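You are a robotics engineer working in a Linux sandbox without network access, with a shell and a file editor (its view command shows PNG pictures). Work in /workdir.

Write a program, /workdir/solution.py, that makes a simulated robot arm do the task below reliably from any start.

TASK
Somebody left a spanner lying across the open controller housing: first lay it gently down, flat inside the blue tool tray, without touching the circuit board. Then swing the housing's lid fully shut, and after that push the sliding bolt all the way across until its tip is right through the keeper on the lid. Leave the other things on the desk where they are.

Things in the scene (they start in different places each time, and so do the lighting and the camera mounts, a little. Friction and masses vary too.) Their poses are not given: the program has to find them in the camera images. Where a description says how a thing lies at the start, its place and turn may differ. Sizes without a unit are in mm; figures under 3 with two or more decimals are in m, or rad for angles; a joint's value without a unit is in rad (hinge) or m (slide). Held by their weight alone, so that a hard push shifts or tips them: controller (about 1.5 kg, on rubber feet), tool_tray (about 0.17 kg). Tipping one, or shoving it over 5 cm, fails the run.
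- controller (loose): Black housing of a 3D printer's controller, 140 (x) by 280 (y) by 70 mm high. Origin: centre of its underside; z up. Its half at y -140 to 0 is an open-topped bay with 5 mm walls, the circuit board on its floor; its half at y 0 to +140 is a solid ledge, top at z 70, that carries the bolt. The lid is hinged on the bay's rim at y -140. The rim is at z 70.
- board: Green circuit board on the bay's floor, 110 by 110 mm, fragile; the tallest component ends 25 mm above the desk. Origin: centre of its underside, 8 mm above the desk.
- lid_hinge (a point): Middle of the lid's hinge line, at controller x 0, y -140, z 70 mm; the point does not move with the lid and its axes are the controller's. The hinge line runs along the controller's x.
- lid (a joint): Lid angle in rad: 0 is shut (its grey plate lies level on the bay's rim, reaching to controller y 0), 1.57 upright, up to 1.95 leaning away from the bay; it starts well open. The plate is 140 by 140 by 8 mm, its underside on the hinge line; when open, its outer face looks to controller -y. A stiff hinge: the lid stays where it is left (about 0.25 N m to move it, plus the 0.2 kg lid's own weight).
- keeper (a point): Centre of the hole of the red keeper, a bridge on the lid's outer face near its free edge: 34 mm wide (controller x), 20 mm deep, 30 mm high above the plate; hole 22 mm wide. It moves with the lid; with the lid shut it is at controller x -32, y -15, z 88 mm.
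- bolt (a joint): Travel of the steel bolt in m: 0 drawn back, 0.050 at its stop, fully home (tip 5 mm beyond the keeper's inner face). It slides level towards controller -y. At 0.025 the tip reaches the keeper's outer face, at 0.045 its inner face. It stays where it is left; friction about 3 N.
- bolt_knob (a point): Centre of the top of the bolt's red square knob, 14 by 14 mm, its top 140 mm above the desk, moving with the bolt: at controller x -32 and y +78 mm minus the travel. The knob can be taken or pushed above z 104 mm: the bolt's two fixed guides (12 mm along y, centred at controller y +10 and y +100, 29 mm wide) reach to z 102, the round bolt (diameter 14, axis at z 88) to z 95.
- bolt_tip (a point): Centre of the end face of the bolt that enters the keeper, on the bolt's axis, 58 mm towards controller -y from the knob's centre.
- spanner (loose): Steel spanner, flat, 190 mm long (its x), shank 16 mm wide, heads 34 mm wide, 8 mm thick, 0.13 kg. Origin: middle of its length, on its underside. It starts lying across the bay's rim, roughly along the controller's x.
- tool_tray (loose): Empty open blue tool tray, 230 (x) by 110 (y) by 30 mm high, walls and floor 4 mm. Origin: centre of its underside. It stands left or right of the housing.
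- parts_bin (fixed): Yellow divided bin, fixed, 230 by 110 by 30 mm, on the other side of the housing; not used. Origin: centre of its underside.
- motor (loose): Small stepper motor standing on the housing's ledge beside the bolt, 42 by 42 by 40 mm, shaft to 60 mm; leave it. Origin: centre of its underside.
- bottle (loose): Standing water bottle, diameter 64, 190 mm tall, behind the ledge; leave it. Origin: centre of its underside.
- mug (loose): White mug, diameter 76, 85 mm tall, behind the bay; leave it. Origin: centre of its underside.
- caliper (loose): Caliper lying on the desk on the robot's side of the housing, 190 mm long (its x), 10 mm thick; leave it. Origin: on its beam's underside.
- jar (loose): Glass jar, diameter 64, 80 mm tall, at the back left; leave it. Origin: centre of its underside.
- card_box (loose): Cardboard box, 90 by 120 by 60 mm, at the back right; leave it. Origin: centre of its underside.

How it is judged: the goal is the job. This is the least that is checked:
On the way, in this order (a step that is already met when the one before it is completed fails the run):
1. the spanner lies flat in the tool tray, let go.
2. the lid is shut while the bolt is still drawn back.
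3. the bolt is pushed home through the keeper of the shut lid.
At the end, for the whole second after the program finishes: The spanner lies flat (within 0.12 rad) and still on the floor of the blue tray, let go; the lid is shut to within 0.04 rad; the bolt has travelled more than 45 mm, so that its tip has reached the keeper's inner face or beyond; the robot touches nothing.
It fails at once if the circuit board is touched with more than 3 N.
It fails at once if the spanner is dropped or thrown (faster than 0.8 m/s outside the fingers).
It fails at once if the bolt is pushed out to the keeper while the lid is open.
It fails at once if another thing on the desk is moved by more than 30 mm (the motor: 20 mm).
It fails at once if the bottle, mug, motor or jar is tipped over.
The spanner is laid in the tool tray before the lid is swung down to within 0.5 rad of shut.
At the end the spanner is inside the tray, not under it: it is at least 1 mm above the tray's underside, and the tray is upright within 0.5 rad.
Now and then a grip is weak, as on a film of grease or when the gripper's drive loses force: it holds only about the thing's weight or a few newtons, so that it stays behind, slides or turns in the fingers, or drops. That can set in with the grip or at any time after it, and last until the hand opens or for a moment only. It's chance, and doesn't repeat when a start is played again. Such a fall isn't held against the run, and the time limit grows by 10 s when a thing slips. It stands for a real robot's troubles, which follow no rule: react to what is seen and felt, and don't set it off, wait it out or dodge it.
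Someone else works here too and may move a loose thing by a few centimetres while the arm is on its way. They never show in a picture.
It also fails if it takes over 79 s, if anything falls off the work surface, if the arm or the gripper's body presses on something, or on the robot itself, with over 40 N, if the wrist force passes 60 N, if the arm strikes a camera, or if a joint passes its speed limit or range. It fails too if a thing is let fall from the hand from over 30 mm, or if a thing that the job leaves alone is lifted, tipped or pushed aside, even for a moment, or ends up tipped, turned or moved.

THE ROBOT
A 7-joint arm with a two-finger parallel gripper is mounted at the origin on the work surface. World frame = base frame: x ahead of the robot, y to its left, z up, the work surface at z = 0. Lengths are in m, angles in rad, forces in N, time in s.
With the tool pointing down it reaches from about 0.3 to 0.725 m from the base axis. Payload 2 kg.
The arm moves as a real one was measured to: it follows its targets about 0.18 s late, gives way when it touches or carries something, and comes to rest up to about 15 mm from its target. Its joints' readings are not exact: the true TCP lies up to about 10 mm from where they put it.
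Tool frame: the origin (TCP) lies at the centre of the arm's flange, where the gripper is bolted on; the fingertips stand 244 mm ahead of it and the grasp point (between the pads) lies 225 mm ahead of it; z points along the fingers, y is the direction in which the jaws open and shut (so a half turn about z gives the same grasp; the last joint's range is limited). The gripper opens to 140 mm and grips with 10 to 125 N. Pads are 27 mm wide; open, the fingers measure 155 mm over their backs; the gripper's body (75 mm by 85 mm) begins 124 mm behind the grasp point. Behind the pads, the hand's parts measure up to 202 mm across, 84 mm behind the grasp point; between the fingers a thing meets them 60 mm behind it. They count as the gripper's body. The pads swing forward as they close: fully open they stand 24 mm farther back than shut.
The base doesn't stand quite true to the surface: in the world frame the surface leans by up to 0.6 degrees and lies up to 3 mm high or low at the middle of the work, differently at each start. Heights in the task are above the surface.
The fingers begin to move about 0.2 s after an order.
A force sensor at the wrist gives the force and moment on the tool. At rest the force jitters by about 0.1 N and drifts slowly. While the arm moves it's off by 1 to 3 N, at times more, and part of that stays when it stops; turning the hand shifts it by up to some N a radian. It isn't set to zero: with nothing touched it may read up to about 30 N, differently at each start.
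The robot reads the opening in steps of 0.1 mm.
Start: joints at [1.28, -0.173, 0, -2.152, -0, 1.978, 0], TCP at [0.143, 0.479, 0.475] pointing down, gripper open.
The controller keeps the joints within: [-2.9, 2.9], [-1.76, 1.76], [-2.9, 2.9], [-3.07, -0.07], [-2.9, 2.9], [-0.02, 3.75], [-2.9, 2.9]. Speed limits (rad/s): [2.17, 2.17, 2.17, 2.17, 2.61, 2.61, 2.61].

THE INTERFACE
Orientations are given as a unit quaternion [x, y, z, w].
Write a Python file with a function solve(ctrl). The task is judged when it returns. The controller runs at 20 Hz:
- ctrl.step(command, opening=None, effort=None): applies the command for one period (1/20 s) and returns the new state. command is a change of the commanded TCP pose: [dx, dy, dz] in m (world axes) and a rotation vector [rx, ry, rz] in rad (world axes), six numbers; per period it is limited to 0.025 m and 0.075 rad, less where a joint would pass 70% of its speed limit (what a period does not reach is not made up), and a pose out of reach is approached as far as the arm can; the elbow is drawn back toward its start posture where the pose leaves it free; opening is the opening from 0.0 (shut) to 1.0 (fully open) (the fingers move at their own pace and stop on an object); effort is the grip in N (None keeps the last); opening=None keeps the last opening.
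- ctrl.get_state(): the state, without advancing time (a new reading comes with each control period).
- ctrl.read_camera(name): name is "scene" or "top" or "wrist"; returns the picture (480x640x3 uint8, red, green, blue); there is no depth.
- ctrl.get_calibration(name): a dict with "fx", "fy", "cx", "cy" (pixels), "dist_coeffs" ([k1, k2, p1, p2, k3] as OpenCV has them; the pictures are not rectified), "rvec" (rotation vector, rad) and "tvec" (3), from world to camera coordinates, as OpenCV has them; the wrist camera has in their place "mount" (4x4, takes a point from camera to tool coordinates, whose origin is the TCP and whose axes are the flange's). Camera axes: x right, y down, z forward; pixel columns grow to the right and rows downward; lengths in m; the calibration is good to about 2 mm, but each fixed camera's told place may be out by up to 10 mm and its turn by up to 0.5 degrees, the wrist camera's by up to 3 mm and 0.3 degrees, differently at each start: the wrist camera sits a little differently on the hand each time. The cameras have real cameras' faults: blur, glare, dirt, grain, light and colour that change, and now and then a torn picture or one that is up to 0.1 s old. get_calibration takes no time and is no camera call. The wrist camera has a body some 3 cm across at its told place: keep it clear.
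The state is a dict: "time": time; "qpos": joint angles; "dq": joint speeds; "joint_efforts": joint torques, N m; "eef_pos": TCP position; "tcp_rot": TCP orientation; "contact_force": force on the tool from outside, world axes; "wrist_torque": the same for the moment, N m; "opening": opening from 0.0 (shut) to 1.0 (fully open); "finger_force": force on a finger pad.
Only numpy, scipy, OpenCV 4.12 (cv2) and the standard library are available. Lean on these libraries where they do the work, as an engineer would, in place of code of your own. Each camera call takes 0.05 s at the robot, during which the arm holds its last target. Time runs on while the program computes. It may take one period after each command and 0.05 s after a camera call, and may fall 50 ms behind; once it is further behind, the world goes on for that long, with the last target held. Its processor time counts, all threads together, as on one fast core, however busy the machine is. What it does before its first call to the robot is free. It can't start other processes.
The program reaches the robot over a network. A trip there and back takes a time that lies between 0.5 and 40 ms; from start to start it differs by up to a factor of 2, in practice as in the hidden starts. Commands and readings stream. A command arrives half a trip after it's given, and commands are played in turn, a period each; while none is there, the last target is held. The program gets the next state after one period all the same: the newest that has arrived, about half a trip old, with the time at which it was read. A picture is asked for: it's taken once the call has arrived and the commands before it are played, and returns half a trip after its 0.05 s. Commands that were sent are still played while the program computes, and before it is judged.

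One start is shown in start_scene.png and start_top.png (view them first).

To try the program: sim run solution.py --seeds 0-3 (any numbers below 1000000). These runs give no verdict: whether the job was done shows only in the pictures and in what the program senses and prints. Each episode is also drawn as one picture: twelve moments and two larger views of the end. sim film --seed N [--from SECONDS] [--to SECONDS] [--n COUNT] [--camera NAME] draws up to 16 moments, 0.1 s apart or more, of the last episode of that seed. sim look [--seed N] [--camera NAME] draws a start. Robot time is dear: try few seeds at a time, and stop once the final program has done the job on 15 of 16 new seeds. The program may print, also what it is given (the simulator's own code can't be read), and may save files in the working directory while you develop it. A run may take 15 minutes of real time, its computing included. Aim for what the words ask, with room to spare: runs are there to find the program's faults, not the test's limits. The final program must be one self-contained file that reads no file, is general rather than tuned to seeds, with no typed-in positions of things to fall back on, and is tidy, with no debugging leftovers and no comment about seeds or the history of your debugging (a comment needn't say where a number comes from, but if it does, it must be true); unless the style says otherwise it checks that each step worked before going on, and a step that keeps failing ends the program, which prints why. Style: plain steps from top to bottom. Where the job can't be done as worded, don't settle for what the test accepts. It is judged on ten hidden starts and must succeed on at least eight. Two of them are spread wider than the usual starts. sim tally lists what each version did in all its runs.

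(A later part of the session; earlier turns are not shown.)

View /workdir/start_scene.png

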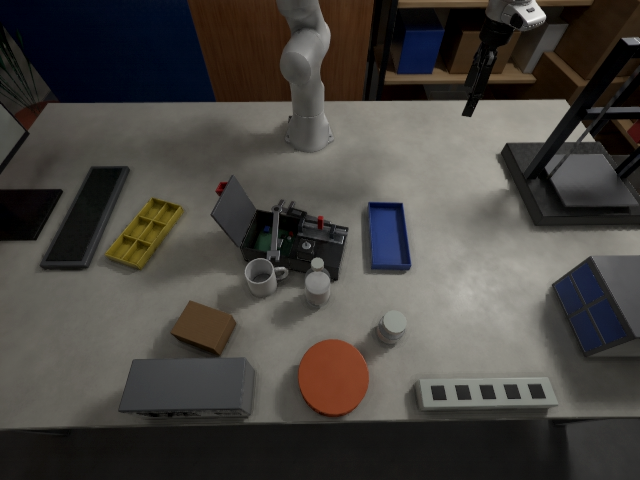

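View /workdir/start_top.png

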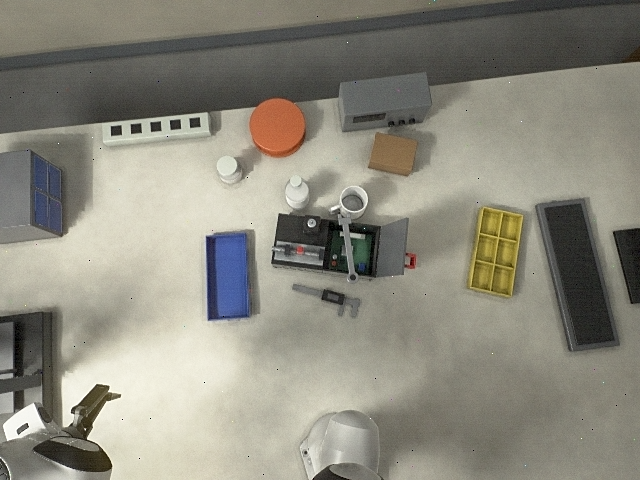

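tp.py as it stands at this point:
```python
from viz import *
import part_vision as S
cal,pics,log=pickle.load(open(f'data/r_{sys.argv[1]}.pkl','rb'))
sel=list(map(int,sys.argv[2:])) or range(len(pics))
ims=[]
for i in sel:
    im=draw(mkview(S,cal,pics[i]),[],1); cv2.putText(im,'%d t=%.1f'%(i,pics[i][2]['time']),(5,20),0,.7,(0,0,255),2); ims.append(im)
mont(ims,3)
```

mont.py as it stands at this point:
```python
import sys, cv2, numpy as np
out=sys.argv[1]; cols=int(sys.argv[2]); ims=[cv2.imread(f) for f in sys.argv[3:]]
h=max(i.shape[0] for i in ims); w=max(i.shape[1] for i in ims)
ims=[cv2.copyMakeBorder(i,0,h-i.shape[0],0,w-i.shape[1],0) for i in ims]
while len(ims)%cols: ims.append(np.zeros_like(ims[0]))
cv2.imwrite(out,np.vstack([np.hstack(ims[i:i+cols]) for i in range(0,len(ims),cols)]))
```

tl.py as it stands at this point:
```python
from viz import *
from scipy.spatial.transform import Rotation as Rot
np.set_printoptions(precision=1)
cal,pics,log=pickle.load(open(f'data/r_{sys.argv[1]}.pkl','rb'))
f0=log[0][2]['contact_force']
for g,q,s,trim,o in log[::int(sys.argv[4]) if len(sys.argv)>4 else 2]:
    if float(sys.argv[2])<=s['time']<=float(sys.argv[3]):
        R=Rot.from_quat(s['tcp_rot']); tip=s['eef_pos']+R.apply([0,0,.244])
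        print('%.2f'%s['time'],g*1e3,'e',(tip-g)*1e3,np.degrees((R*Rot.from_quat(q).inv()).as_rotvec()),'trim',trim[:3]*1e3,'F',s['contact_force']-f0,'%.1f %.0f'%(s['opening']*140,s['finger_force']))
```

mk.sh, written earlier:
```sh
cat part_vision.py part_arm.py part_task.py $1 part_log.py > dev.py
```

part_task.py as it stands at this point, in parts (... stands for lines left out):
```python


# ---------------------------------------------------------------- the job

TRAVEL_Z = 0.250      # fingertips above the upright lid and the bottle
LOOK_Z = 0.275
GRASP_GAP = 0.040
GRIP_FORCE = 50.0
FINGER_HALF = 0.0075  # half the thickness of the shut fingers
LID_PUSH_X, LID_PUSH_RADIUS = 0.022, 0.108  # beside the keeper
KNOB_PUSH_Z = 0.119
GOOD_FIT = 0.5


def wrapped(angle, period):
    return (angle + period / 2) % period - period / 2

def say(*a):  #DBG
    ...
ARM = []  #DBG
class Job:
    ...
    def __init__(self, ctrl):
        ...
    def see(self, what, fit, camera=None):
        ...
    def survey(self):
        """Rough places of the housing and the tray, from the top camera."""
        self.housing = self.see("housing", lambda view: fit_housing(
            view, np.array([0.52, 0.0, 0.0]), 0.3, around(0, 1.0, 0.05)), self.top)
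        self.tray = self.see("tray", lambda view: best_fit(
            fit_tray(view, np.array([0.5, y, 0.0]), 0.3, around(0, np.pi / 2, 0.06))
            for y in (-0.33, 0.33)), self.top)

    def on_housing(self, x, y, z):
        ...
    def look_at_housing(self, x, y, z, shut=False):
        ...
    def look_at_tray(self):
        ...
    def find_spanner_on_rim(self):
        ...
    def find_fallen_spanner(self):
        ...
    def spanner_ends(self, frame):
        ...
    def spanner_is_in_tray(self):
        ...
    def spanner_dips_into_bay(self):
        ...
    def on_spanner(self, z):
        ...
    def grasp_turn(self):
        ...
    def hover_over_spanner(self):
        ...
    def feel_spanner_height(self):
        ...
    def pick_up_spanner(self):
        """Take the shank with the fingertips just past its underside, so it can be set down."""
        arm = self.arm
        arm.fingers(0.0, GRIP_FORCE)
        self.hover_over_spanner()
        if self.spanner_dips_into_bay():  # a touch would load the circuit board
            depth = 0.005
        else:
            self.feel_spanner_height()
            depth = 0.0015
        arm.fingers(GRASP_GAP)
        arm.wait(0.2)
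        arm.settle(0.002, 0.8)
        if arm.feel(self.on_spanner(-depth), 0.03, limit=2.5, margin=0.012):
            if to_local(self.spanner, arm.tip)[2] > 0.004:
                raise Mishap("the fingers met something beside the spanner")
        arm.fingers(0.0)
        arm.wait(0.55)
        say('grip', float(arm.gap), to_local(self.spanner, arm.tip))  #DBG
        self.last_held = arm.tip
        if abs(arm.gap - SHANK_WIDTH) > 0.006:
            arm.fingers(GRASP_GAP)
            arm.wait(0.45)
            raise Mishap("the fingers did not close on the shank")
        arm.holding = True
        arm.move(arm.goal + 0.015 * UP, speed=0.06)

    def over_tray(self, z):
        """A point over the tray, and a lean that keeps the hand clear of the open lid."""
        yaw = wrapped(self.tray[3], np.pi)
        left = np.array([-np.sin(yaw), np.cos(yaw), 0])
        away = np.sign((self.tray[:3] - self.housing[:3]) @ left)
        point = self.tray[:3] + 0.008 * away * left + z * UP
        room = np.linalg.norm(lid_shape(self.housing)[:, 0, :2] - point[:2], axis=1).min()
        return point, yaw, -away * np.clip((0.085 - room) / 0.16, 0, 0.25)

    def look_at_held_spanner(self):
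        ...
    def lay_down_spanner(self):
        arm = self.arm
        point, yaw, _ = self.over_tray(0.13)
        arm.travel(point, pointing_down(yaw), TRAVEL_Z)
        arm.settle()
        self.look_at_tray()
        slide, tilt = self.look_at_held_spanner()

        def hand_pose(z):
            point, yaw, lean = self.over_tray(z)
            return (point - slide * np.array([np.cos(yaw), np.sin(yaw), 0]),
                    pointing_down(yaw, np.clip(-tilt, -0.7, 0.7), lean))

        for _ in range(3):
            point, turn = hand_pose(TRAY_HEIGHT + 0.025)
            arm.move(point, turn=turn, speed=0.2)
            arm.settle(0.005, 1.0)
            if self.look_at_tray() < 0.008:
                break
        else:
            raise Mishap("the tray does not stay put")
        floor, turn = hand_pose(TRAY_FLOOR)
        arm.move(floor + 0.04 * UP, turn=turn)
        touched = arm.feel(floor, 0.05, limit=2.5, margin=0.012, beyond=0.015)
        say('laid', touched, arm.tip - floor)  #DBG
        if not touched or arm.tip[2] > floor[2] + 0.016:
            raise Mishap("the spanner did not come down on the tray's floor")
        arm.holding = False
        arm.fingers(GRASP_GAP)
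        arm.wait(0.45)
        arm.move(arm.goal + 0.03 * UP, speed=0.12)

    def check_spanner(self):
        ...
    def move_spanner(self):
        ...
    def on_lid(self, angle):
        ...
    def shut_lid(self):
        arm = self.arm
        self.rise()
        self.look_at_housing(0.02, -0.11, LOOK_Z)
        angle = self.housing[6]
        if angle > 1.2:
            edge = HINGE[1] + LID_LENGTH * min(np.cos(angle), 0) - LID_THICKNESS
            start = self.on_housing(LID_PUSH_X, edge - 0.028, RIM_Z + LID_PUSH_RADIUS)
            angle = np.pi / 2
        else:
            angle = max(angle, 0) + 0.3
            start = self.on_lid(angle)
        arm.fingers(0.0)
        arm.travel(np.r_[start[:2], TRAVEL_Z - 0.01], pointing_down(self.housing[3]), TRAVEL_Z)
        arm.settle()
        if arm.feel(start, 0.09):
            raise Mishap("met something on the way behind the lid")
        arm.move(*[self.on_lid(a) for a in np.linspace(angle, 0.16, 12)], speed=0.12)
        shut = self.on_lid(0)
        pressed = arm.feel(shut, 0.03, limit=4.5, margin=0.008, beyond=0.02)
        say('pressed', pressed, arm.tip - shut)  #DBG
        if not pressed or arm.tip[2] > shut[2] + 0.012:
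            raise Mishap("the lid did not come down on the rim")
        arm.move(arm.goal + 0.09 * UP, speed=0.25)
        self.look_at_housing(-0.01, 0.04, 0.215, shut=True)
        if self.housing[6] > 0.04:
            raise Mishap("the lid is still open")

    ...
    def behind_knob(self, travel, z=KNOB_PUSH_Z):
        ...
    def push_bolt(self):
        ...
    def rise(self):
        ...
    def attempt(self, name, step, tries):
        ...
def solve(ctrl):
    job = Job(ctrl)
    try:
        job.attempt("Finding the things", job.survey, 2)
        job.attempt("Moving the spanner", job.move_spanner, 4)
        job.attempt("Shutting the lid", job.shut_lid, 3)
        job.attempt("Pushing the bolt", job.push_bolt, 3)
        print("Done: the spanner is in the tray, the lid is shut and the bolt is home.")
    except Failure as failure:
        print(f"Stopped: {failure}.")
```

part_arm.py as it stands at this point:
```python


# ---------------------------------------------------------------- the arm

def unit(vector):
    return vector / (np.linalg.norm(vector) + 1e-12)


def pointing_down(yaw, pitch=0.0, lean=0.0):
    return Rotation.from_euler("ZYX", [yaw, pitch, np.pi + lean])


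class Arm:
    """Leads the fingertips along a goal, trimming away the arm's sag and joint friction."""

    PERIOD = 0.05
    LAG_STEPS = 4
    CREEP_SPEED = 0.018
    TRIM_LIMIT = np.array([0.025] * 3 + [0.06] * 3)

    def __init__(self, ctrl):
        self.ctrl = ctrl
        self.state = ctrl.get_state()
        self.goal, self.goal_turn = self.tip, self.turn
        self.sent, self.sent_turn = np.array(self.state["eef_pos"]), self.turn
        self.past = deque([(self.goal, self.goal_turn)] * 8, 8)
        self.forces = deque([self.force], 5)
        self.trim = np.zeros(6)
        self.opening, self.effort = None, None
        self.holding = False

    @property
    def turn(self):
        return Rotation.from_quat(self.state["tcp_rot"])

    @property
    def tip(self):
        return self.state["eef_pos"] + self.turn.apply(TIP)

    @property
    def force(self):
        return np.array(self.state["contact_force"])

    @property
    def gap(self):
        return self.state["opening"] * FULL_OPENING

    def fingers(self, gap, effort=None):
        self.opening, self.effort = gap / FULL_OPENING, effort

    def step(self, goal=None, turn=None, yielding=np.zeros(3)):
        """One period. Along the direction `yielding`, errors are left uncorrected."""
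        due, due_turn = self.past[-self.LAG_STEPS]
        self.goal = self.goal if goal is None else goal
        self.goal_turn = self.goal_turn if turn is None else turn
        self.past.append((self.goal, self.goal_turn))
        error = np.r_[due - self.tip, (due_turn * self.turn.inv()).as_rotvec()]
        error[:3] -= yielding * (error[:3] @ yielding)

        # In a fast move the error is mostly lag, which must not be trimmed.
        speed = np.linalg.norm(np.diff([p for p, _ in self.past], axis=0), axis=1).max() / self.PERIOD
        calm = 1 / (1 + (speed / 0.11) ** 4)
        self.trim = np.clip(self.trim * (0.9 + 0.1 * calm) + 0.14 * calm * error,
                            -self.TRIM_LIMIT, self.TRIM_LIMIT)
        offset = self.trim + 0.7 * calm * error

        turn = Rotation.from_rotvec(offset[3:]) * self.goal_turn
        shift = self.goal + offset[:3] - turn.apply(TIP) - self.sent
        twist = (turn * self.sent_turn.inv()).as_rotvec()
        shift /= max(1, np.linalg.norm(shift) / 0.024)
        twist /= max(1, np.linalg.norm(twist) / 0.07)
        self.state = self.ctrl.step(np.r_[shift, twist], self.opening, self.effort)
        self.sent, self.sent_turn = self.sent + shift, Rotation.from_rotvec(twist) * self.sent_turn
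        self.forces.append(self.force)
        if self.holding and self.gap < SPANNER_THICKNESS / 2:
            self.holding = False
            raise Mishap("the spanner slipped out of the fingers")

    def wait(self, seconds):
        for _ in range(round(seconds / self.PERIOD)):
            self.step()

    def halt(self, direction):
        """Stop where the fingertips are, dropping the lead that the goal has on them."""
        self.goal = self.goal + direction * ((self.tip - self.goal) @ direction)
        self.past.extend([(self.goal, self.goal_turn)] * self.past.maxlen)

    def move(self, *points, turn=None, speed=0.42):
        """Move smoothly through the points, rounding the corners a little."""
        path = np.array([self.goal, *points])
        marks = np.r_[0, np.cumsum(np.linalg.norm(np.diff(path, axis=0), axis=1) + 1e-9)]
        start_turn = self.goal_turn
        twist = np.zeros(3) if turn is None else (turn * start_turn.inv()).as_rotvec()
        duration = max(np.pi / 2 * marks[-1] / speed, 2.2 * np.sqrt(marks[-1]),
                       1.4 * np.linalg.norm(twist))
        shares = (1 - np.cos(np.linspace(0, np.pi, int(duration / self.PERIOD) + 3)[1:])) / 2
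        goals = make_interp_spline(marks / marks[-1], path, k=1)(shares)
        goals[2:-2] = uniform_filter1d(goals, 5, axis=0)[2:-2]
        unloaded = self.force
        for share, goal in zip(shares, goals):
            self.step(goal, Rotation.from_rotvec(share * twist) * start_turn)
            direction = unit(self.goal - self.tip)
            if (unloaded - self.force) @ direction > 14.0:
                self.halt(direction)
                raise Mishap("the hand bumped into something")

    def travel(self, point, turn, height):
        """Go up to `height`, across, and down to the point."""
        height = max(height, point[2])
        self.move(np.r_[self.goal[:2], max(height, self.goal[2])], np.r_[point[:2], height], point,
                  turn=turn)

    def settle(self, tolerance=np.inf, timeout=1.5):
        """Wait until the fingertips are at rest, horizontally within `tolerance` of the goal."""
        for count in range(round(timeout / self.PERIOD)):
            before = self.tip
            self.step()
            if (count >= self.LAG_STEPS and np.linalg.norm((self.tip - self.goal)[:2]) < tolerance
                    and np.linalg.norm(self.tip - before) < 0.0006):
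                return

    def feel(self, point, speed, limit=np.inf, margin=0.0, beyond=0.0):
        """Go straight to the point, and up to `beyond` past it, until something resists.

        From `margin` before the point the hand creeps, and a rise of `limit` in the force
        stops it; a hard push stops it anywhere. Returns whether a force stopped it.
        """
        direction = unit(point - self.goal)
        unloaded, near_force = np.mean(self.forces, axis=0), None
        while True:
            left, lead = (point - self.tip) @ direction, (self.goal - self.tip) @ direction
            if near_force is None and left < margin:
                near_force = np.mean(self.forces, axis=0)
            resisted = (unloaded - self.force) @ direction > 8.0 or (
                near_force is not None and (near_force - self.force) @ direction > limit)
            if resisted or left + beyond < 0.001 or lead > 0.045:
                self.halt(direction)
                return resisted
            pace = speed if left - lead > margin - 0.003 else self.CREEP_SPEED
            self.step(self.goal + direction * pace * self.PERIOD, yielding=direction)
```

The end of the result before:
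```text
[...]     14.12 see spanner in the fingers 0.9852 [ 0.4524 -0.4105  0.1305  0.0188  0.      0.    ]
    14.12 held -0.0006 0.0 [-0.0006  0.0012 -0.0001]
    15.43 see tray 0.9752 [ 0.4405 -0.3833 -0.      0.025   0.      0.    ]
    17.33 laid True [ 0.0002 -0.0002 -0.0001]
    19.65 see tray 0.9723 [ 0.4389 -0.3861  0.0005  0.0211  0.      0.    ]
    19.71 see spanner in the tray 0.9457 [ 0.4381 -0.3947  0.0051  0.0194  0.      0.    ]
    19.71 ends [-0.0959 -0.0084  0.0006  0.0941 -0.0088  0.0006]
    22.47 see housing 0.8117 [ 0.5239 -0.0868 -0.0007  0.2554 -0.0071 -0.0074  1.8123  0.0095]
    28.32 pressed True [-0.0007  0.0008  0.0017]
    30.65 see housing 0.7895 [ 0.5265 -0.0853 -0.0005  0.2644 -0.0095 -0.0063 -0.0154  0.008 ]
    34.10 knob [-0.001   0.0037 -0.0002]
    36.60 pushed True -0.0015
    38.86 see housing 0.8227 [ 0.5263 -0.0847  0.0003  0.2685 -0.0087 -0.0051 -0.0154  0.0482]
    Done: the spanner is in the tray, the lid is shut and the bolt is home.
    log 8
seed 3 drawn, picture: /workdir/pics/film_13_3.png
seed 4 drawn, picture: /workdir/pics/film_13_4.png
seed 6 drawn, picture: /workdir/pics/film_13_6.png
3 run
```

```bash
cd /workdir; python3 - <<'E'
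s=open('part_task.py').read()
s=s.replace("KNOB_PUSH_Z = 0.119","KNOB_PUSH_Z = 0.122")
s=s.replace("depth = 0.005","depth = 0.006").replace("depth = 0.0015","depth = 0.003")
s=s.replace("np.linspace(angle, 0.16, 12)","np.linspace(angle, 0.2, 12)").replace("limit=4.5, margin=0.008, beyond=0.02","limit=4.5, margin=0.012, beyond=0.02").replace("shut[2] + 0.012","shut[2] + 0.018")
open('part_task.py','w').write(s)
E
sh mk.sh; sim run dev.py --seeds 7-12 2>&1 | grep -v "see tray\|drawn"
```

View /workdir/pics/film_13_3.png

```text
seed 7: ran (39.75 s, 1.09 s of it while the program computed)
  peaks (forces smoothed over 0.04 s; joint_speed as a share of its limit): {'wrist_N': 6.57, 'joint_speed': 0.53}
  printed:
    0.26 see housing 0.7275 [ 0.5657 -0.0785 -0.0044 -0.5496  0.0028 -0.0002  1.8603  0.0003]
    4.18 see housing 0.783 [ 0.5706 -0.0925  0.0022 -0.5622 -0.0139 -0.0018  1.8503 -0.0001]
    4.33 see spanner 0.7913 [ 0.5318 -0.1492  0.0726 -0.264   0.      0.    ]
    6.19 see spanner 0.9425 [ 0.5329 -0.1421  0.0727 -0.2483  0.      0.    ]
    8.09 height error 0.0016
    10.84 grip 0.0127 [ 0.0028 -0.0001 -0.0013]
    14.62 see spanner in the fingers 0.9857 [ 0.4639 -0.459   0.1302  0.1311  0.      0.    ]
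    14.62 held -0.0034 0.0 [-0.0034 -0.0005  0.0001]
    17.53 laid True [ 0.0004 -0.0002 -0.0007]
    19.67 see spanner in the tray 0.9344 [ 0.4627 -0.4705  0.0069  0.1257  0.      0.    ]
    19.67 ends [-0.094  -0.0094  0.0002  0.096  -0.009   0.0002]
    22.74 see housing 0.8282 [ 0.5695 -0.0925 -0.0005 -0.561  -0.015  -0.0048  1.8505  0.0002]
    28.54 pressed True [ 0.0009 -0.0004  0.0046]
    30.57 see housing 0.7997 [ 0.5715 -0.0904  0.0042 -0.5607 -0.0133 -0.004   0.0029  0.0005]
    34.12 knob [ 0.0017  0.0027 -0.    ]
    36.37 pushed True -0.0005
    38.45 see housing 0.8465 [ 0.5714 -0.0895  0.0036 -0.555  -0.0112 -0.0046  0.0031  0.0492]
    Done: the spanner is in the tray, the lid is shut and the bolt is home.
    log 10
seed 8: ran (40.38 s, 1.03 s of it while the program computed)
  peaks (forces smoothed over 0.04 s; joint_speed as a share of its limit): {'wrist_N': 7.22, 'joint_speed': 0.35}; upsets: ['tool_tray was moved 16 mm at 13.2 s']
  printed:
    0.24 see housing 0.6841 [ 0.5298  0.0833 -0.0003  0.171   0.0031  0.      1.7825  0.0089]
    3.74 see housing 0.7793 [ 0.5382  0.077   0.0013  0.1596 -0.0032 -0.003   1.7746  0.0241]
    3.89 see spanner 0.8099 [0.5401 0.0156 0.0719 0.0156 0.     0.    ]
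    5.71 see spanner 0.9061 [0.5395 0.0221 0.072  0.0313 0.     0.    ]
    7.81 height error 0.0018
    10.61 grip 0.0127 [ 0.0023  0.0004 -0.0012]
    14.04 see spanner in the fingers 0.9349 [ 0.4085  0.3373  0.1273 -0.0486  0.      0.    ]
    14.04 held -0.0019 0.0 [-0.002  -0.0009  0.0005]
    17.41 laid True [ 0.0004 -0.0004  0.0008]
    19.83 see spanner in the tray 0.9229 [ 0.4303  0.3464  0.0094 -0.0603  0.      0.    ]
    19.83 ends [-0.0928  0.0069  0.0005  0.0972  0.0059  0.0005]
    23.11 see housing 0.8285 [ 0.5373  0.0765 -0.0017  0.1591 -0.0035 -0.0099  1.7787  0.0092]
    29.06 pressed True [-0.0006 -0.      0.0051]
    31.35 see housing 0.7898 [ 0.5389  0.0803  0.0038  0.1617 -0.0086 -0.0084 -0.0099  0.0099]
    34.55 knob [-0.0006  0.0034 -0.0001]
    36.70 pushed True -0.0005
    39.07 see housing 0.8234 [ 0.5387  0.0808  0.0014  0.1629 -0.0069 -0.006   0.0054  0.0492]
    Done: the spanner is in the tray, the lid is shut and the bolt is home.
    log 13
seed 9: ran (41.28 s, 0.92 s of it while the program computed)
  peaks (forces smoothed over 0.04 s; joint_speed as a share of its limit): {'wrist_N': 7.31, 'joint_speed': 0.31}; upsets: ['tool_tray was moved 22 mm at 13.9 s']
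  printed:
    0.23 see housing 0.5895 [ 0.5635 -0.0089 -0.003   0.1446 -0.003   0.      1.8395  0.007 ]
    4.02 see housing 0.7332 [ 0.557  -0.024   0.001   0.1422 -0.0005 -0.0044  1.8672  0.0043]
    4.15 see spanner 0.8985 [ 0.5665 -0.0887  0.0718  0.2226  0.      0.    ]
    6.07 see spanner 0.98 [ 0.5673 -0.082   0.0718  0.2357  0.      0.    ]
    7.97 height error 0.002
    10.77 grip 0.0127 [ 0.0025 -0.001  -0.0017]
    14.65 see spanner in the fingers 0.9441 [0.4808 0.394  0.1266 0.0947 0.     0.    ]
    14.65 held -0.0013 0.0 [-0.0015  0.0015  0.0003]
    17.47 laid True [ 0.0001 -0.0001  0.0002]
    19.84 see spanner in the tray 0.9132 [0.4638 0.3746 0.0085 0.0743 0.     0.    ]
    19.84 ends [-0.0929  0.0105  0.0001  0.0971  0.0082  0.0001]
    23.45 see housing 0.7865 [ 0.5557 -0.0242 -0.0015  0.1412  0.0023 -0.0083  1.8665  0.0052]
    29.70 pressed True [-0.0005  0.0001  0.0048]
    32.07 see housing 0.6938 [ 0.5578 -0.021   0.003   0.1446  0.0045 -0.0044 -0.016   0.0062]
    35.27 knob [-0.0003  0.0022 -0.0001]
    37.62 pushed True -0.0005
    39.97 see housing 0.7503 [ 0.5594 -0.0208  0.0022  0.1506 -0.0065 -0.0056 -0.0066  0.0487]
    Done: the spanner is in the tray, the lid is shut and the bolt is home.
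    log 11
seed 10: ran (41.38 s, 1.27 s of it while the program computed)
  peaks (forces smoothed over 0.04 s; joint_speed as a share of its limit): {'wrist_N': 7.9, 'joint_speed': 0.36}
  printed:
    0.33 see housing 0.707 [ 0.497  -0.1434 -0.0043 -0.5803  0.0057  0.0002  1.8929  0.011 ]
    4.30 see housing 0.7532 [ 0.5012 -0.1629  0.0006 -0.5896 -0.0056 -0.0032  1.891   0.0102]
    4.49 see spanner 0.7449 [ 0.456  -0.2263  0.0709 -0.7381  0.      0.    ]
    6.35 see spanner 0.9027 [ 0.458  -0.2195  0.071  -0.7204  0.      0.    ]
    8.25 height error 0.0043
    11.05 grip 0.0128 [ 0.0009  0.0006 -0.0022]
    15.48 see spanner in the fingers 0.9825 [ 0.582   0.2846  0.1311 -0.1383  0.      0.    ]
    15.48 held -0.0018 0.0 [-0.002  -0.0012 -0.0002]
    18.81 laid True [ 0.0004 -0.      0.0024]
    20.98 see spanner in the tray 0.9369 [ 0.5943  0.2747  0.0101 -0.1489  0.      0.    ]
    20.98 ends [-0.0919  0.0056  0.0002  0.0981  0.0052  0.0002]
    24.68 see housing 0.8273 [ 0.4996 -0.1633 -0.0028 -0.5878 -0.0068 -0.0102  1.8855  0.0105]
    30.52 pressed True [-0.0003 -0.0004  0.0073]
    32.58 see housing 0.8036 [ 0.501  -0.1602  0.0022 -0.5891 -0.0041 -0.0092 -0.0113  0.0113]
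    35.83 knob [ 0.0033  0.0049 -0.0002]
    37.93 pushed True -0.001
    40.08 see housing 0.8177 [ 0.5029 -0.1594 -0.0006 -0.5827 -0.0062 -0.0052  0.0101  0.049 ]
    Done: the spanner is in the tray, the lid is shut and the bolt is home.
    log 12
seed 11: ran (44.18 s, 0.93 s of it while the program computed)
  peaks (forces smoothed over 0.04 s; joint_speed as a share of its limit): {'wrist_N': 7.92, 'joint_speed': 0.41}
  printed:
    0.24 see housing 0.7041 [ 0.5368 -0.1104 -0.0038 -1.0286  0.0012  0.0008  1.835  -0.0017]
    4.43 see housing 0.7518 [ 0.5547 -0.1283 -0.0016 -1.0469 -0.0157 -0.0007  1.837  -0.0022]
    4.58 see spanner 0.804 [ 0.485  -0.1611  0.0688 -0.9442  0.      0.    ]
    6.40 see spanner 0.8776 [ 0.486  -0.1541  0.0688 -0.9264  0.      0.    ]
    8.65 height error 0.0029
    11.45 grip 0.0127 [ 0.0007  0.001  -0.0017]
    16.02 see spanner in the fingers 0.9732 [ 0.5313  0.4094  0.1292 -0.1414  0.      0.    ]
    16.02 held -0.0026 0.0 [-0.0023  0.0019 -0.0002]
    19.34 laid True [0.0005 0.0003 0.0024]
    21.77 see spanner in the tray 0.9031 [ 0.563   0.4101  0.006  -0.159   0.      0.    ]
    21.77 ends [-0.0918  0.0104  0.0006  0.0982  0.0097  0.0006]
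    25.68 see housing 0.8082 [ 0.554  -0.1287 -0.0037 -1.0497 -0.0183 -0.0035  1.841   0.0046]
    31.48 pressed True [-0.0001 -0.0012  0.0052]
    33.93 see housing 0.7805 [ 0.555  -0.1245 -0.0009 -1.0436 -0.0123 -0.0006  0.0006  0.0045]
    38.03 knob [-0.0003 -0.0002  0.    ]
    40.23 pushed True -0.0001
    42.87 see housing 0.7896 [ 0.555  -0.1252 -0.0013 -1.0435 -0.0165 -0.0011  0.0046  0.0492]
    Done: the spanner is in the tray, the lid is shut and the bolt is home.
    log 15
seed 12: ran (39.69 s, 0.78 s of it while the program computed)
  peaks (forces smoothed over 0.04 s; joint_speed as a share of its limit): {'wrist_N': 7.65, 'joint_speed': 0.38}
  printed:
    0.23 see housing 0.6527 [ 0.4925  0.1082 -0.0048  0.0063 -0.0029 -0.0001  1.8435  0.006 ]
    3.48 see housing 0.6989 [ 0.5004  0.0885  0.0029 -0.0025 -0.0091 -0.0006  1.8339  0.0058]
    3.53 see spanner 0.8484 [ 0.4936  0.0187  0.0729 -0.0193  0.      0.    ]
    5.39 see spanner 0.9558 [ 0.4921  0.0258  0.0728 -0.0061  0.      0.    ]
    7.44 height error 0.002
    10.29 grip 0.0128 [ 0.0024 -0.0002 -0.002 ]
    14.22 see spanner in the fingers 0.9832 [ 0.5374 -0.3643  0.1315 -0.1665  0.      0.    ]
    14.22 held -0.0026 0.0 [-0.0024  0.0012  0.0002]
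    17.52 laid True [ 0.0002 -0.      0.    ]
    19.60 see spanner in the tray 0.9589 [ 0.5365 -0.3868  0.0144 -0.1533  0.      0.    ]
    19.60 ends [-0.0951 -0.0101  0.0005  0.0949 -0.0081  0.0005]
    22.27 see housing 0.7826 [ 0.4987  0.087  -0.0004 -0.002  -0.0106 -0.0082  1.8253  0.0067]
    27.88 pressed True [-0.0002  0.0006  0.0048]
    30.53 see housing 0.6658 [ 0.5003  0.0923  0.003   0.011  -0.0075 -0.002  -0.0118  0.0054]
    33.88 knob [-0.      0.0026 -0.    ]
    36.08 pushed True -0.003
    38.39 see housing 0.7617 [ 0.5008  0.0926  0.0025  0.0154 -0.0091 -0.0051 -0.0004  0.0486]
    Done: the spanner is in the tray, the lid is shut and the bolt is home.
    log 14
6 run
```

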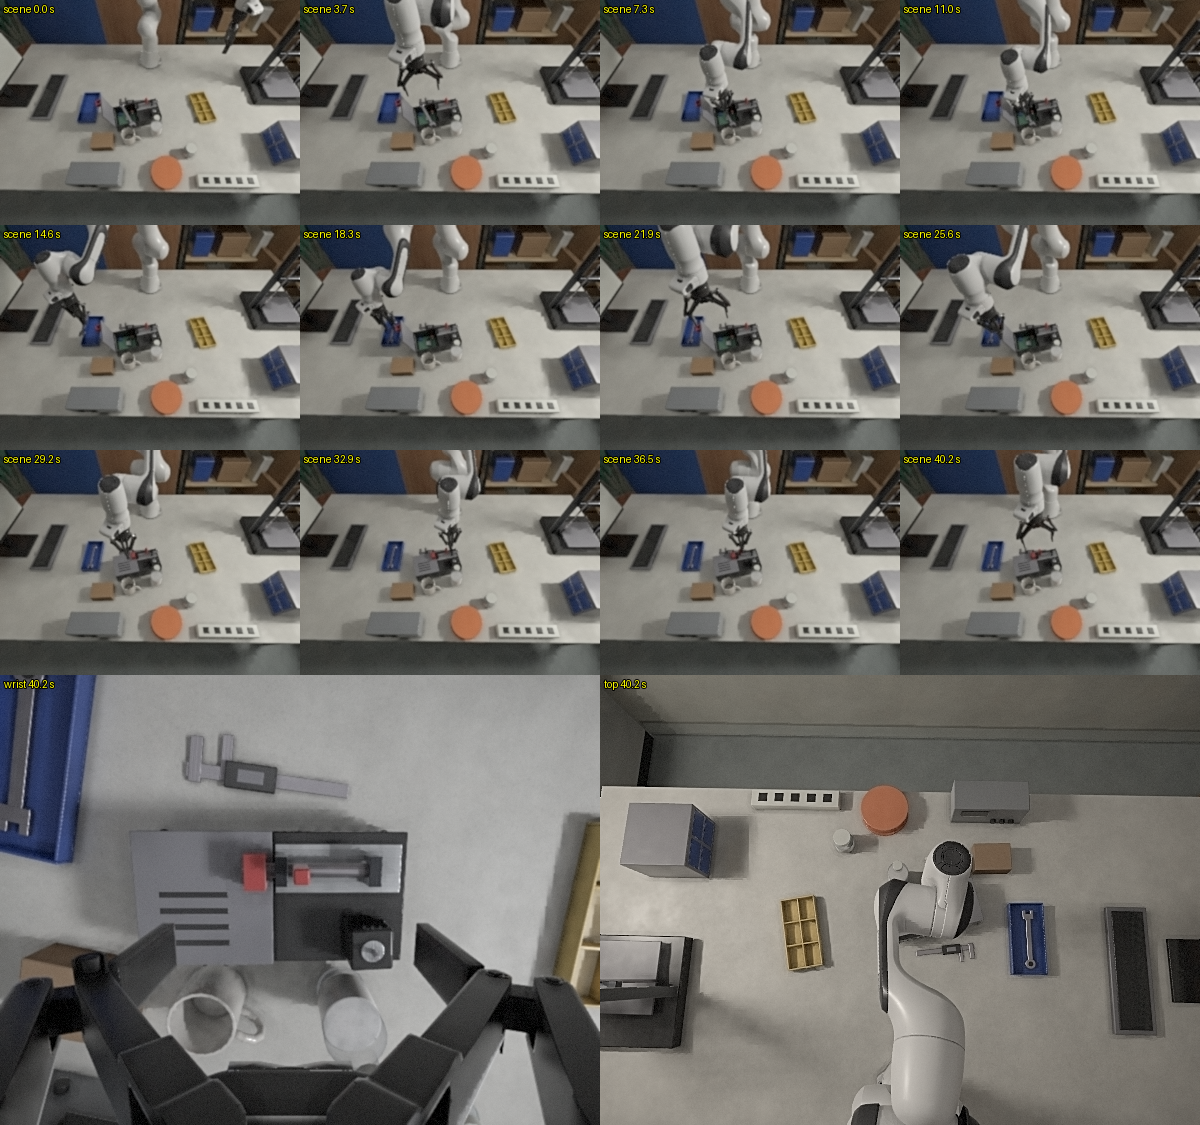

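```bash
cd /workdir; python3 - <<'E'
s=open('part_task.py').read()
s=s.replace("view, np.array([0.52, 0.0, 0.0]), 0.3, around(0, 1.0, 0.05))","view, np.array([0.52, 0.0, 0.0]), 0.33, around(0, 2.0, 0.05))")
s=s.replace('''        point = self.tray[:3] + 0.008 * away * left + z * UP
        room = np.linalg.norm(lid_shape(self.housing)[:, 0, :2] - point[:2], axis=1).min()
        return point, yaw, -away * np.clip((0.085 - room) / 0.16, 0, 0.25)
''','''        room = np.linalg.norm(lid_shape(self.housing)[:, 0, :2] - self.tray[:2], axis=1).min()
        lacking = max(HAND_ROOM - room, 0)
        shift = min(lacking, 0.012)
        lean = min((lacking - shift) / 0.16, 0.25)
        return self.tray[:3] + shift * away * left + z * UP, yaw, -away * lean
''')
s=s.replace('"""A point over the tray, and a lean that keeps the hand clear of the open lid."""','"""Point, yaw and lean over the tray\'s middle, giving way to the open lid if it is near."""')
s=s.replace("GRASP_GAP = 0.040\n","GRASP_GAP, RELEASE_GAP = 0.040, 0.032\n").replace("FINGER_HALF =","HAND_ROOM = 0.090     # what the nearly shut hand needs to either side\nFINGER_HALF =",1)
s=s.replace('''        arm.holding = False
        arm.fingers(GRASP_GAP)''','''        arm.holding = False
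        arm.fingers(RELEASE_GAP)''')
s=s.replace("arm.feel(floor, 0.05, limit=2.5, margin=0.012, beyond=0.015)","arm.feel(floor, 0.05, limit=2.5, margin=0.012, beyond=0.015, bump=4.0)")
open('part_task.py','w').write(s)
s=open('part_arm.py').read()
s=s.replace("margin=0.0, beyond=0.0):","margin=0.0, beyond=0.0, bump=8.0):").replace("@ direction > 8.0 or (","@ direction > bump or (").replace("stops it; a hard push stops it anywhere.","stops it; a rise of `bump` stops it anywhere.")
s=s.replace("self.gap < SPANNER_THICKNESS / 2","self.gap < 0.002")
open('part_arm.py','w').write(s)
E
cat > part_drop.py <<'E'

_step0 = Arm.step
_D = {'t0': None, 'done': False}
def _step(self, *a, **k):
    if self.holding and not _D['done']:
        _D['n'] = _D.get('n', 0) + 1
        n0 = round(DROP_AT / .05)
        if _D['n'] == n0 + 1: self.opening = 0.019 / .14; say('LETGO', self.tip)
        if _D['n'] == n0 + 6: self.opening = 0.0; _D['done'] = True
    return _step0(self, *a, **k)
Arm.step = _step
def solve(ctrl):
    job = Job(ctrl)
    try:
        job.attempt("Finding the things", job.survey, 2)
        job.attempt("Moving the spanner", job.move_spanner, 3)
        print("SPANNER OK")
    except Failure as failure:
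        print(f"Stopped: {failure}.")
E
cat > drop.sh <<'E'
(cat part_vision.py part_arm.py part_task.py; echo "DROP_AT=$2"; cat part_drop.py part_log.py) > drop.py
sim run drop.py --seeds $1 2>&1 | grep -v "see tray\|see housing\|held\|in the fingers\|^. run"
E
sh drop.sh 1,4 1.3
```

```text
seed 1: ran (35.5 s, 1.97 s of it while the program computed)
  peaks (forces smoothed over 0.04 s; joint_speed as a share of its limit): {'wrist_N': 4.59, 'joint_speed': 0.52}
  printed:
    4.11 see spanner 0.8874 [ 0.4319 -0.1225  0.0726 -0.026   0.      0.    ]
    5.97 see spanner 0.9377 [ 0.4316 -0.115   0.0723 -0.0154  0.      0.    ]
    8.12 height error 0.0022
    10.97 grip 0.0127 [ 0.0017 -0.0004 -0.0015]
    12.28 LETGO [ 0.4346 -0.1142  0.1925]
    Moving the spanner: the spanner slipped out of the fingers.
    12.82 mishap [ 0.4779 -0.2537  0.2579]
    16.23 fallen 0.5194 [ 0.5309 -0.4063  0.028   0.1956 -0.1373 -0.0141]
    16.23 ends [-0.1094  0.013   0.0106  0.0786  0.0226  0.0366]
    18.59 see spanner 0.5066 [ 0.5312 -0.4044  0.0279  0.1864 -0.1373  0.    ]
    20.59 height error -0.0005
    23.39 grip 0.0019 [-0.0003 -0.0005 -0.0027]
    Moving the spanner: the fingers did not close on the shank.
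    23.84 mishap [ 0.532  -0.4042  0.0247]
    28.85 fallen 0.5599 [ 0.5259 -0.4209 -0.0002  0.186   0.2407  0.0012]
    28.85 ends [-0.1146  0.0002  0.0181  0.0698  0.0079 -0.0272]
    30.97 see spanner 0.4869 [ 0.5249 -0.416  -0.0001  0.1953  0.2407  0.    ]
    31.13 see spanner 0.5796 [ 0.5289 -0.4161 -0.0001  0.1749  0.2407  0.    ]
    32.53 height error 0.0047
    Moving the spanner: the fingers met something beside the spanner.
    34.18 mishap [ 0.53   -0.4144  0.0118]
    Stopped: Moving the spanner failed 3 times, last because the fingers met something beside the spanner.
    log 17
seed 4: ran (21.32 s, 1.44 s of it while the program computed)
  peaks (forces smoothed over 0.04 s; joint_speed as a share of its limit): {'wrist_N': 17.34, 'joint_speed': 0.6}
  printed:
    4.53 see spanner 0.8105 [ 0.6132 -0.1657  0.0713 -0.0539  0.      0.    ]
    6.42 see spanner 0.9367 [ 0.6145 -0.16    0.0715 -0.0357  0.      0.    ]
    8.12 height error 0.0062
    10.82 grip 0.0127 [ 0.0008 -0.0003 -0.0016]
    12.12 LETGO [ 0.6157 -0.1569  0.1748]
    Moving the spanner: the spanner slipped out of the fingers.
    12.67 mishap [ 0.5957 -0.0511  0.256 ]
    16.02 fallen 0.5989 [ 0.6012 -0.0446  0.0616  1.4354 -0.5012 -0.0027]
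    16.02 ends [ 0.1007 -0.4988  0.0129  0.1387 -0.3365  0.1042]
    19.18 see spanner 0.3285 [ 0.5516 -0.0827  0.0616  1.2435 -0.5012  0.    ]
    19.40 see spanner 0.2951 [ 0.5686 -0.0868  0.0617  1.418  -0.5012  0.    ]
    19.57 see spanner 0.3477 [ 0.5603 -0.0478  0.0616  1.245  -0.5012  0.    ]
    Moving the spanner: cannot see the spanner.
    19.67 mishap [ 0.6003 -0.0708  0.1097]
    Moving the spanner: the hand bumped into something.
    20.02 mishap [ 0.6008 -0.0705  0.1113]
    Stopped: Moving the spanner failed 3 times, last because the hand bumped into something.
    log 16
seed 1 drawn, picture: /workdir/pics/film_21_1.png
seed 4 drawn, picture: /workdir/pics/film_21_4.png
```

```bash
cd /workdir; python3 tp.py 17 5 6 7; cp m.png ma.png; python3 tp.py 16 5 6 7; python3 mont.py m.png 1 ma.png m.png; sim film --seed 1 --from 12.2 --to 13.4 --n 12;  sim film --seed 4 --from 12.1 --to 13.3 --n 12; python3 tl.py 17 12.2 13.2 1;  python3 tl.py 16 17 20.2 2
```

View /workdir/m.png

```text
picture: /workdir/pics/part_0_1.png
picture: /workdir/pics/part_1_4.png
12.22 [ 434.9 -123.8  237.2] e [ -0.8   9.9 -59.8] [ 0.1  0.1 -1.8] trim [-0.5  0.9  2.9] F [-1.3  1.1 -0.5] 12.7 51
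12.28 [ 438.6 -133.6  244.9] e [ -4.1  19.4 -52.4] [ 0.1  0.  -1.9] trim [-0.4  0.8  2.6] F [-1.   1.4 -1.9] 12.7 51
12.32 [ 443.8 -147.   249.2] e [ -8.4  31.6 -41.6] [ 0.1 -0.1 -1.9] trim [-0.4  0.7  2.4] F [-0.3  0.5 -1.1] 12.7 51
12.38 [ 450.3 -164.1  250. ] e [-13.6  46.  -28.2] [ 0.  -0.4 -2. ] trim [-0.3  0.6  2.2] F [-1.6  1.1 -0.1] 12.7 51
12.43 [ 457.3 -182.4  250. ] e [-18.3  59.2 -15.8] [-0.  -0.7 -2.1] trim [-0.3  0.6  2. ] F [-1.8  1.9  1.7] 12.7 51
12.47 [ 464.4 -201.   250. ] e [-22.4  70.   -5.9] [-0.  -1.1 -2.1] trim [-0.3  0.5  1.8] F [-2.2  2.6  0.6] 12.7 51
12.53 [ 471.6 -219.9  250. ] e [-26.   77.8   1.4] [-0.  -1.5 -2.2] trim [-0.3  0.4  1.6] F [-2.3  2.4  2.4] 17.8 0
12.57 [ 478.8 -238.8  250. ] e [-28.8  82.5   6.4] [ 0.  -1.9 -2.3] trim [-0.2  0.4  1.5] F [-1.3  2.2  2.4] 19.0 0
12.62 [ 486.1 -257.8  250. ] e [-31.   84.8   9.4] [-0.  -2.2 -2.5] trim [-0.2  0.3  1.3] F [-1.7  1.4  1.7] 19.0 0
12.68 [ 493.3 -276.7  250. ] e [-32.8  84.9  10.6] [-0.1 -2.3 -2.6] trim [-0.2  0.3  1.2] F [-1.7  1.3  2.8] 19.0 0
12.72 [ 500.5 -295.5  250. ] e [-34.3  83.7  10.4] [-0.2 -2.3 -2.7] trim [-0.1  0.2  1. ] F [-2.3 -0.9  1.9] 19.0 0
12.78 [ 507.6 -314.1  250. ] e [-35.6  81.5   9.4] [-0.4 -2.2 -2.8] trim [-0.1  0.2  0.9] F [-1.7 -0.6  1.8] 13.1 0
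12.82 [ 514.6 -332.4  250. ] e [-36.7  78.7   7.9] [-0.7 -1.9 -2.9] trim [-0.1  0.1  0.8] F [-1.5 -0.1  0.9] 1.6 0
12.88 [ 514.6 -332.4  250. ] e [-30.8  57.9   6.3] [-1.  -1.6 -2.6] trim [-0.1  0.1  0.7] F [-0.4 -0.6 -0.4] 0.0 0
12.93 [ 514.6 -332.4  250. ] e [-24.6  38.2   4.7] [-1.2 -1.4 -2.3] trim [-0.1  0.1  0.7] F [ 0.9 -1.4  2.2] 0.0 0
12.97 [ 514.6 -332.4  251. ] e [-19.1  21.3   1.6] [-1.3 -1.1 -2.1] trim [-0.   0.1  0.6] F [ 0.4 -2.9  1.9] 0.0 0
13.03 [ 514.6 -332.4  253.9] e [-14.8   8.9  -4.2] [-1.4 -0.7 -1.8] trim [-0.   0.   0.5] F [-1.2 -2.7  0.7] 0.0 0
13.07 [ 514.6 -332.4  260.1] e [-11.5   1.2 -13.3] [-1.3 -0.4 -1.4] trim [-0.   0.   0.5] F [-0.6 -1.7 -0.4] 0.0 0
13.12 [ 513.8 -331.6  264.9] e [ -8.4  -3.8 -19.9] [-1.3 -0.1 -0.9] trim [0.  0.  0.4] F [-0.2 -1.1 -0.7] 0.0 0
13.18 [ 511.9 -329.5  269.1] e [ -4.6  -7.5 -24.1] [-1.3  0.2 -0.4] trim [0.5 0.2 0.7] F [-0.6 -0.5 -1.2] 5.9 0
17.07 [594.7 -88.9 246.3] e [ 0.1 12.2  9.2] [ -3.1   3.8 -10.7] trim [-4.  -1.  -0.5] F [1.1 1.  0.2] 0.0 0
17.17 [594.7 -92.2 235.5] e [-1.9  5.4 16.2] [ -3.    3.9 -10.9] trim [-3.4 -0.7 -0.4] F [-0.4  0.7  0.5] 0.0 0
17.27 [594.7 -92.2 222.5] e [-4.4 -1.5 23.8] [ -2.9   3.8 -10.9] trim [-2.8 -0.5 -0.6] F [-0.7 -0.9  0.9] 0.0 0
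17.37 [594.7 -92.2 209.9] e [-5.7 -4.  27.3] [ -2.8   3.7 -10.6] trim [-2.  -0.2 -1. ] F [-0.8 -0.5  1.4] 0.0 0
17.47 [594.7 -92.2 197.9] e [-5.7 -3.1 26.3] [ -2.7   3.6 -10. ] trim [-1.2  0.2 -1.6] F [ 0.3 -0.9 -0.5] 0.0 0
17.57 [594.7 -92.2 186.8] e [-5.3 -1.5 22.3] [-2.6  3.6 -9.3] trim [-0.5  0.4 -2.1] F [-0.1  0.9  0.6] 0.0 0
17.67 [594.7 -92.2 176.8] e [-5.9 -0.8 16.8] [-2.5  3.5 -8.4] trim [ 0.1  0.5 -2.3] F [ 1.1  0.2 -0.9] 0.0 0
17.77 [594.7 -92.2 168.2] e [-7.1 -0.9 11.2] [-2.4  3.1 -7.5] trim [ 0.8  0.5 -2.1] F [ 1.2 -0.2 -0.5] 0.0 0
17.87 [594.7 -92.2 161.1] e [-7.2 -1.7  6.9] [-2.3  2.5 -6.4] trim [ 1.7  0.6 -1.5] F [-0.  -0.2 -1.1] 0.0 0
17.97 [594.7 -92.2 155.6] e [-6.1 -2.3  4.3] [-2.1  1.8 -5.1] trim [ 2.7  0.9 -0.6] F [ 0.  -0.  -0.9] 0.0 0
18.07 [594.7 -92.2 151.9] e [-4.8 -1.8  3.1] [-1.7  1.2 -3.6] trim [3.7 1.3 0.3] F [ 0.2 -0.1 -0.5] 0.0 0
18.17 [594.7 -92.2 149.6] e [-3.3 -1.   2.2] [-1.2  0.7 -1.9] trim [4.6 1.6 0.9] F [ 0.6 -0.3 -0.7] 0.0 0
18.27 [594.8 -91.8 148.6] e [-1.7 -1.1  0.7] [-0.6  0.2 -0.3] trim [5.3 1.8 1.3] F [ 0.2 -0.6 -1.2] 0.0 0
18.37 [595.2 -88.3 142.2] e [-0.7 -4.8  5.1] [-0.3 -0.   0.4] trim [5.4 1.9 1.6] F [ 0.4 -0.8 -0.9] 0.0 0
18.47 [595.9 -83.5 133.3] e [-1.2 -8.5 11.9] [-0.1 -0.   0.7] trim [4.9 1.9 1.7] F [-0.1 -0.5 -0.2] 0.0 0
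18.57 [596.7 -77.6 122.5] e [ -1.9 -10.7  19.6] [0.1 0.2 1. ] trim [4.4 1.9 1.5] F [-0.8 -0.4 -0.3] 0.0 0
18.67 [597.4 -72.1 112.3] e [ -0.2 -11.6  23.8] [0.1 0.1 1.2] trim [3.9 1.9 0.8] F [-0.2  0.5  0.4] 0.0 0
18.77 [598.  -68.2 105.1] e [  1.5 -10.   20.6] [0.1 0.1 1.1] trim [ 3.3  2.  -0.2] F [ 0.4  0.  -0.1] 0.0 0
18.87 [598.3 -66.  101.1] e [ 1.8 -6.6 12.2] [0.1 0.2 1. ] trim [ 2.6  2.1 -0.9] F [ 0.2 -0.2 -0.6] 0.0 0
18.97 [598.3 -66.  101.1] e [ 1.9 -5.3  9.3] [0.1 0.2 0.8] trim [ 2.   2.2 -1.4] F [-1.4 -1.1  3.1] -0.0 1
19.07 [598.3 -66.  101.1] e [ 2.  -5.1  8.9] [0.  0.1 0.7] trim [ 1.5  3.1 -3.1] F [-2.5 -2.6  8.1] -0.0 4
19.28 [598.3 -66.  101.1] e [ 2.  -5.   8.7] [-0.1 -0.1  0.4] trim [ 1.   4.4 -5.3] F [-3.3 -3.9 10.9] -0.0 6
19.45 [598.3 -66.  101.1] e [ 2.  -4.9  8.6] [-0.1 -0.3  0.2] trim [ 0.4  5.8 -7.8] F [-3.8 -4.6 12.8] -0.0 7
19.62 [598.3 -66.  101.1] e [ 2.  -4.8  8.6] [-0.1 -0.3  0.2] trim [ -0.2   7.1 -10.2] F [-3.5 -4.9 14.1] -0.0 8
19.72 [598.3 -66.  102.2] e [ 2.  -4.7  7.4] [-0.1 -0.4  0.2] trim [ -0.7   8.5 -12.6] F [-4.1 -5.5 15.3] -0.0 8
19.82 [598.3 -66.  113. ] e [ 2.  -4.7 -3.3] [-0.1 -0.4  0.2] trim [ -1.    8.4 -12.7] F [-4.  -5.7 14.6] -0.0 8
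19.92 [598.3 -66.  129.1] e [  2.2  -4.8 -18.9] [-0.1 -0.4  0.1] trim [ -0.9   7.3 -11.1] F [-3.1 -4.3  5.5] -0.0 4
20.02 [598.3 -66.  150.8] e [  2.5  -4.5 -39.6] [-0.1 -0.5  0.2] trim [-0.8  6.1 -9.2] F [ 0.  -2.1 -1.4] -0.0 0
```

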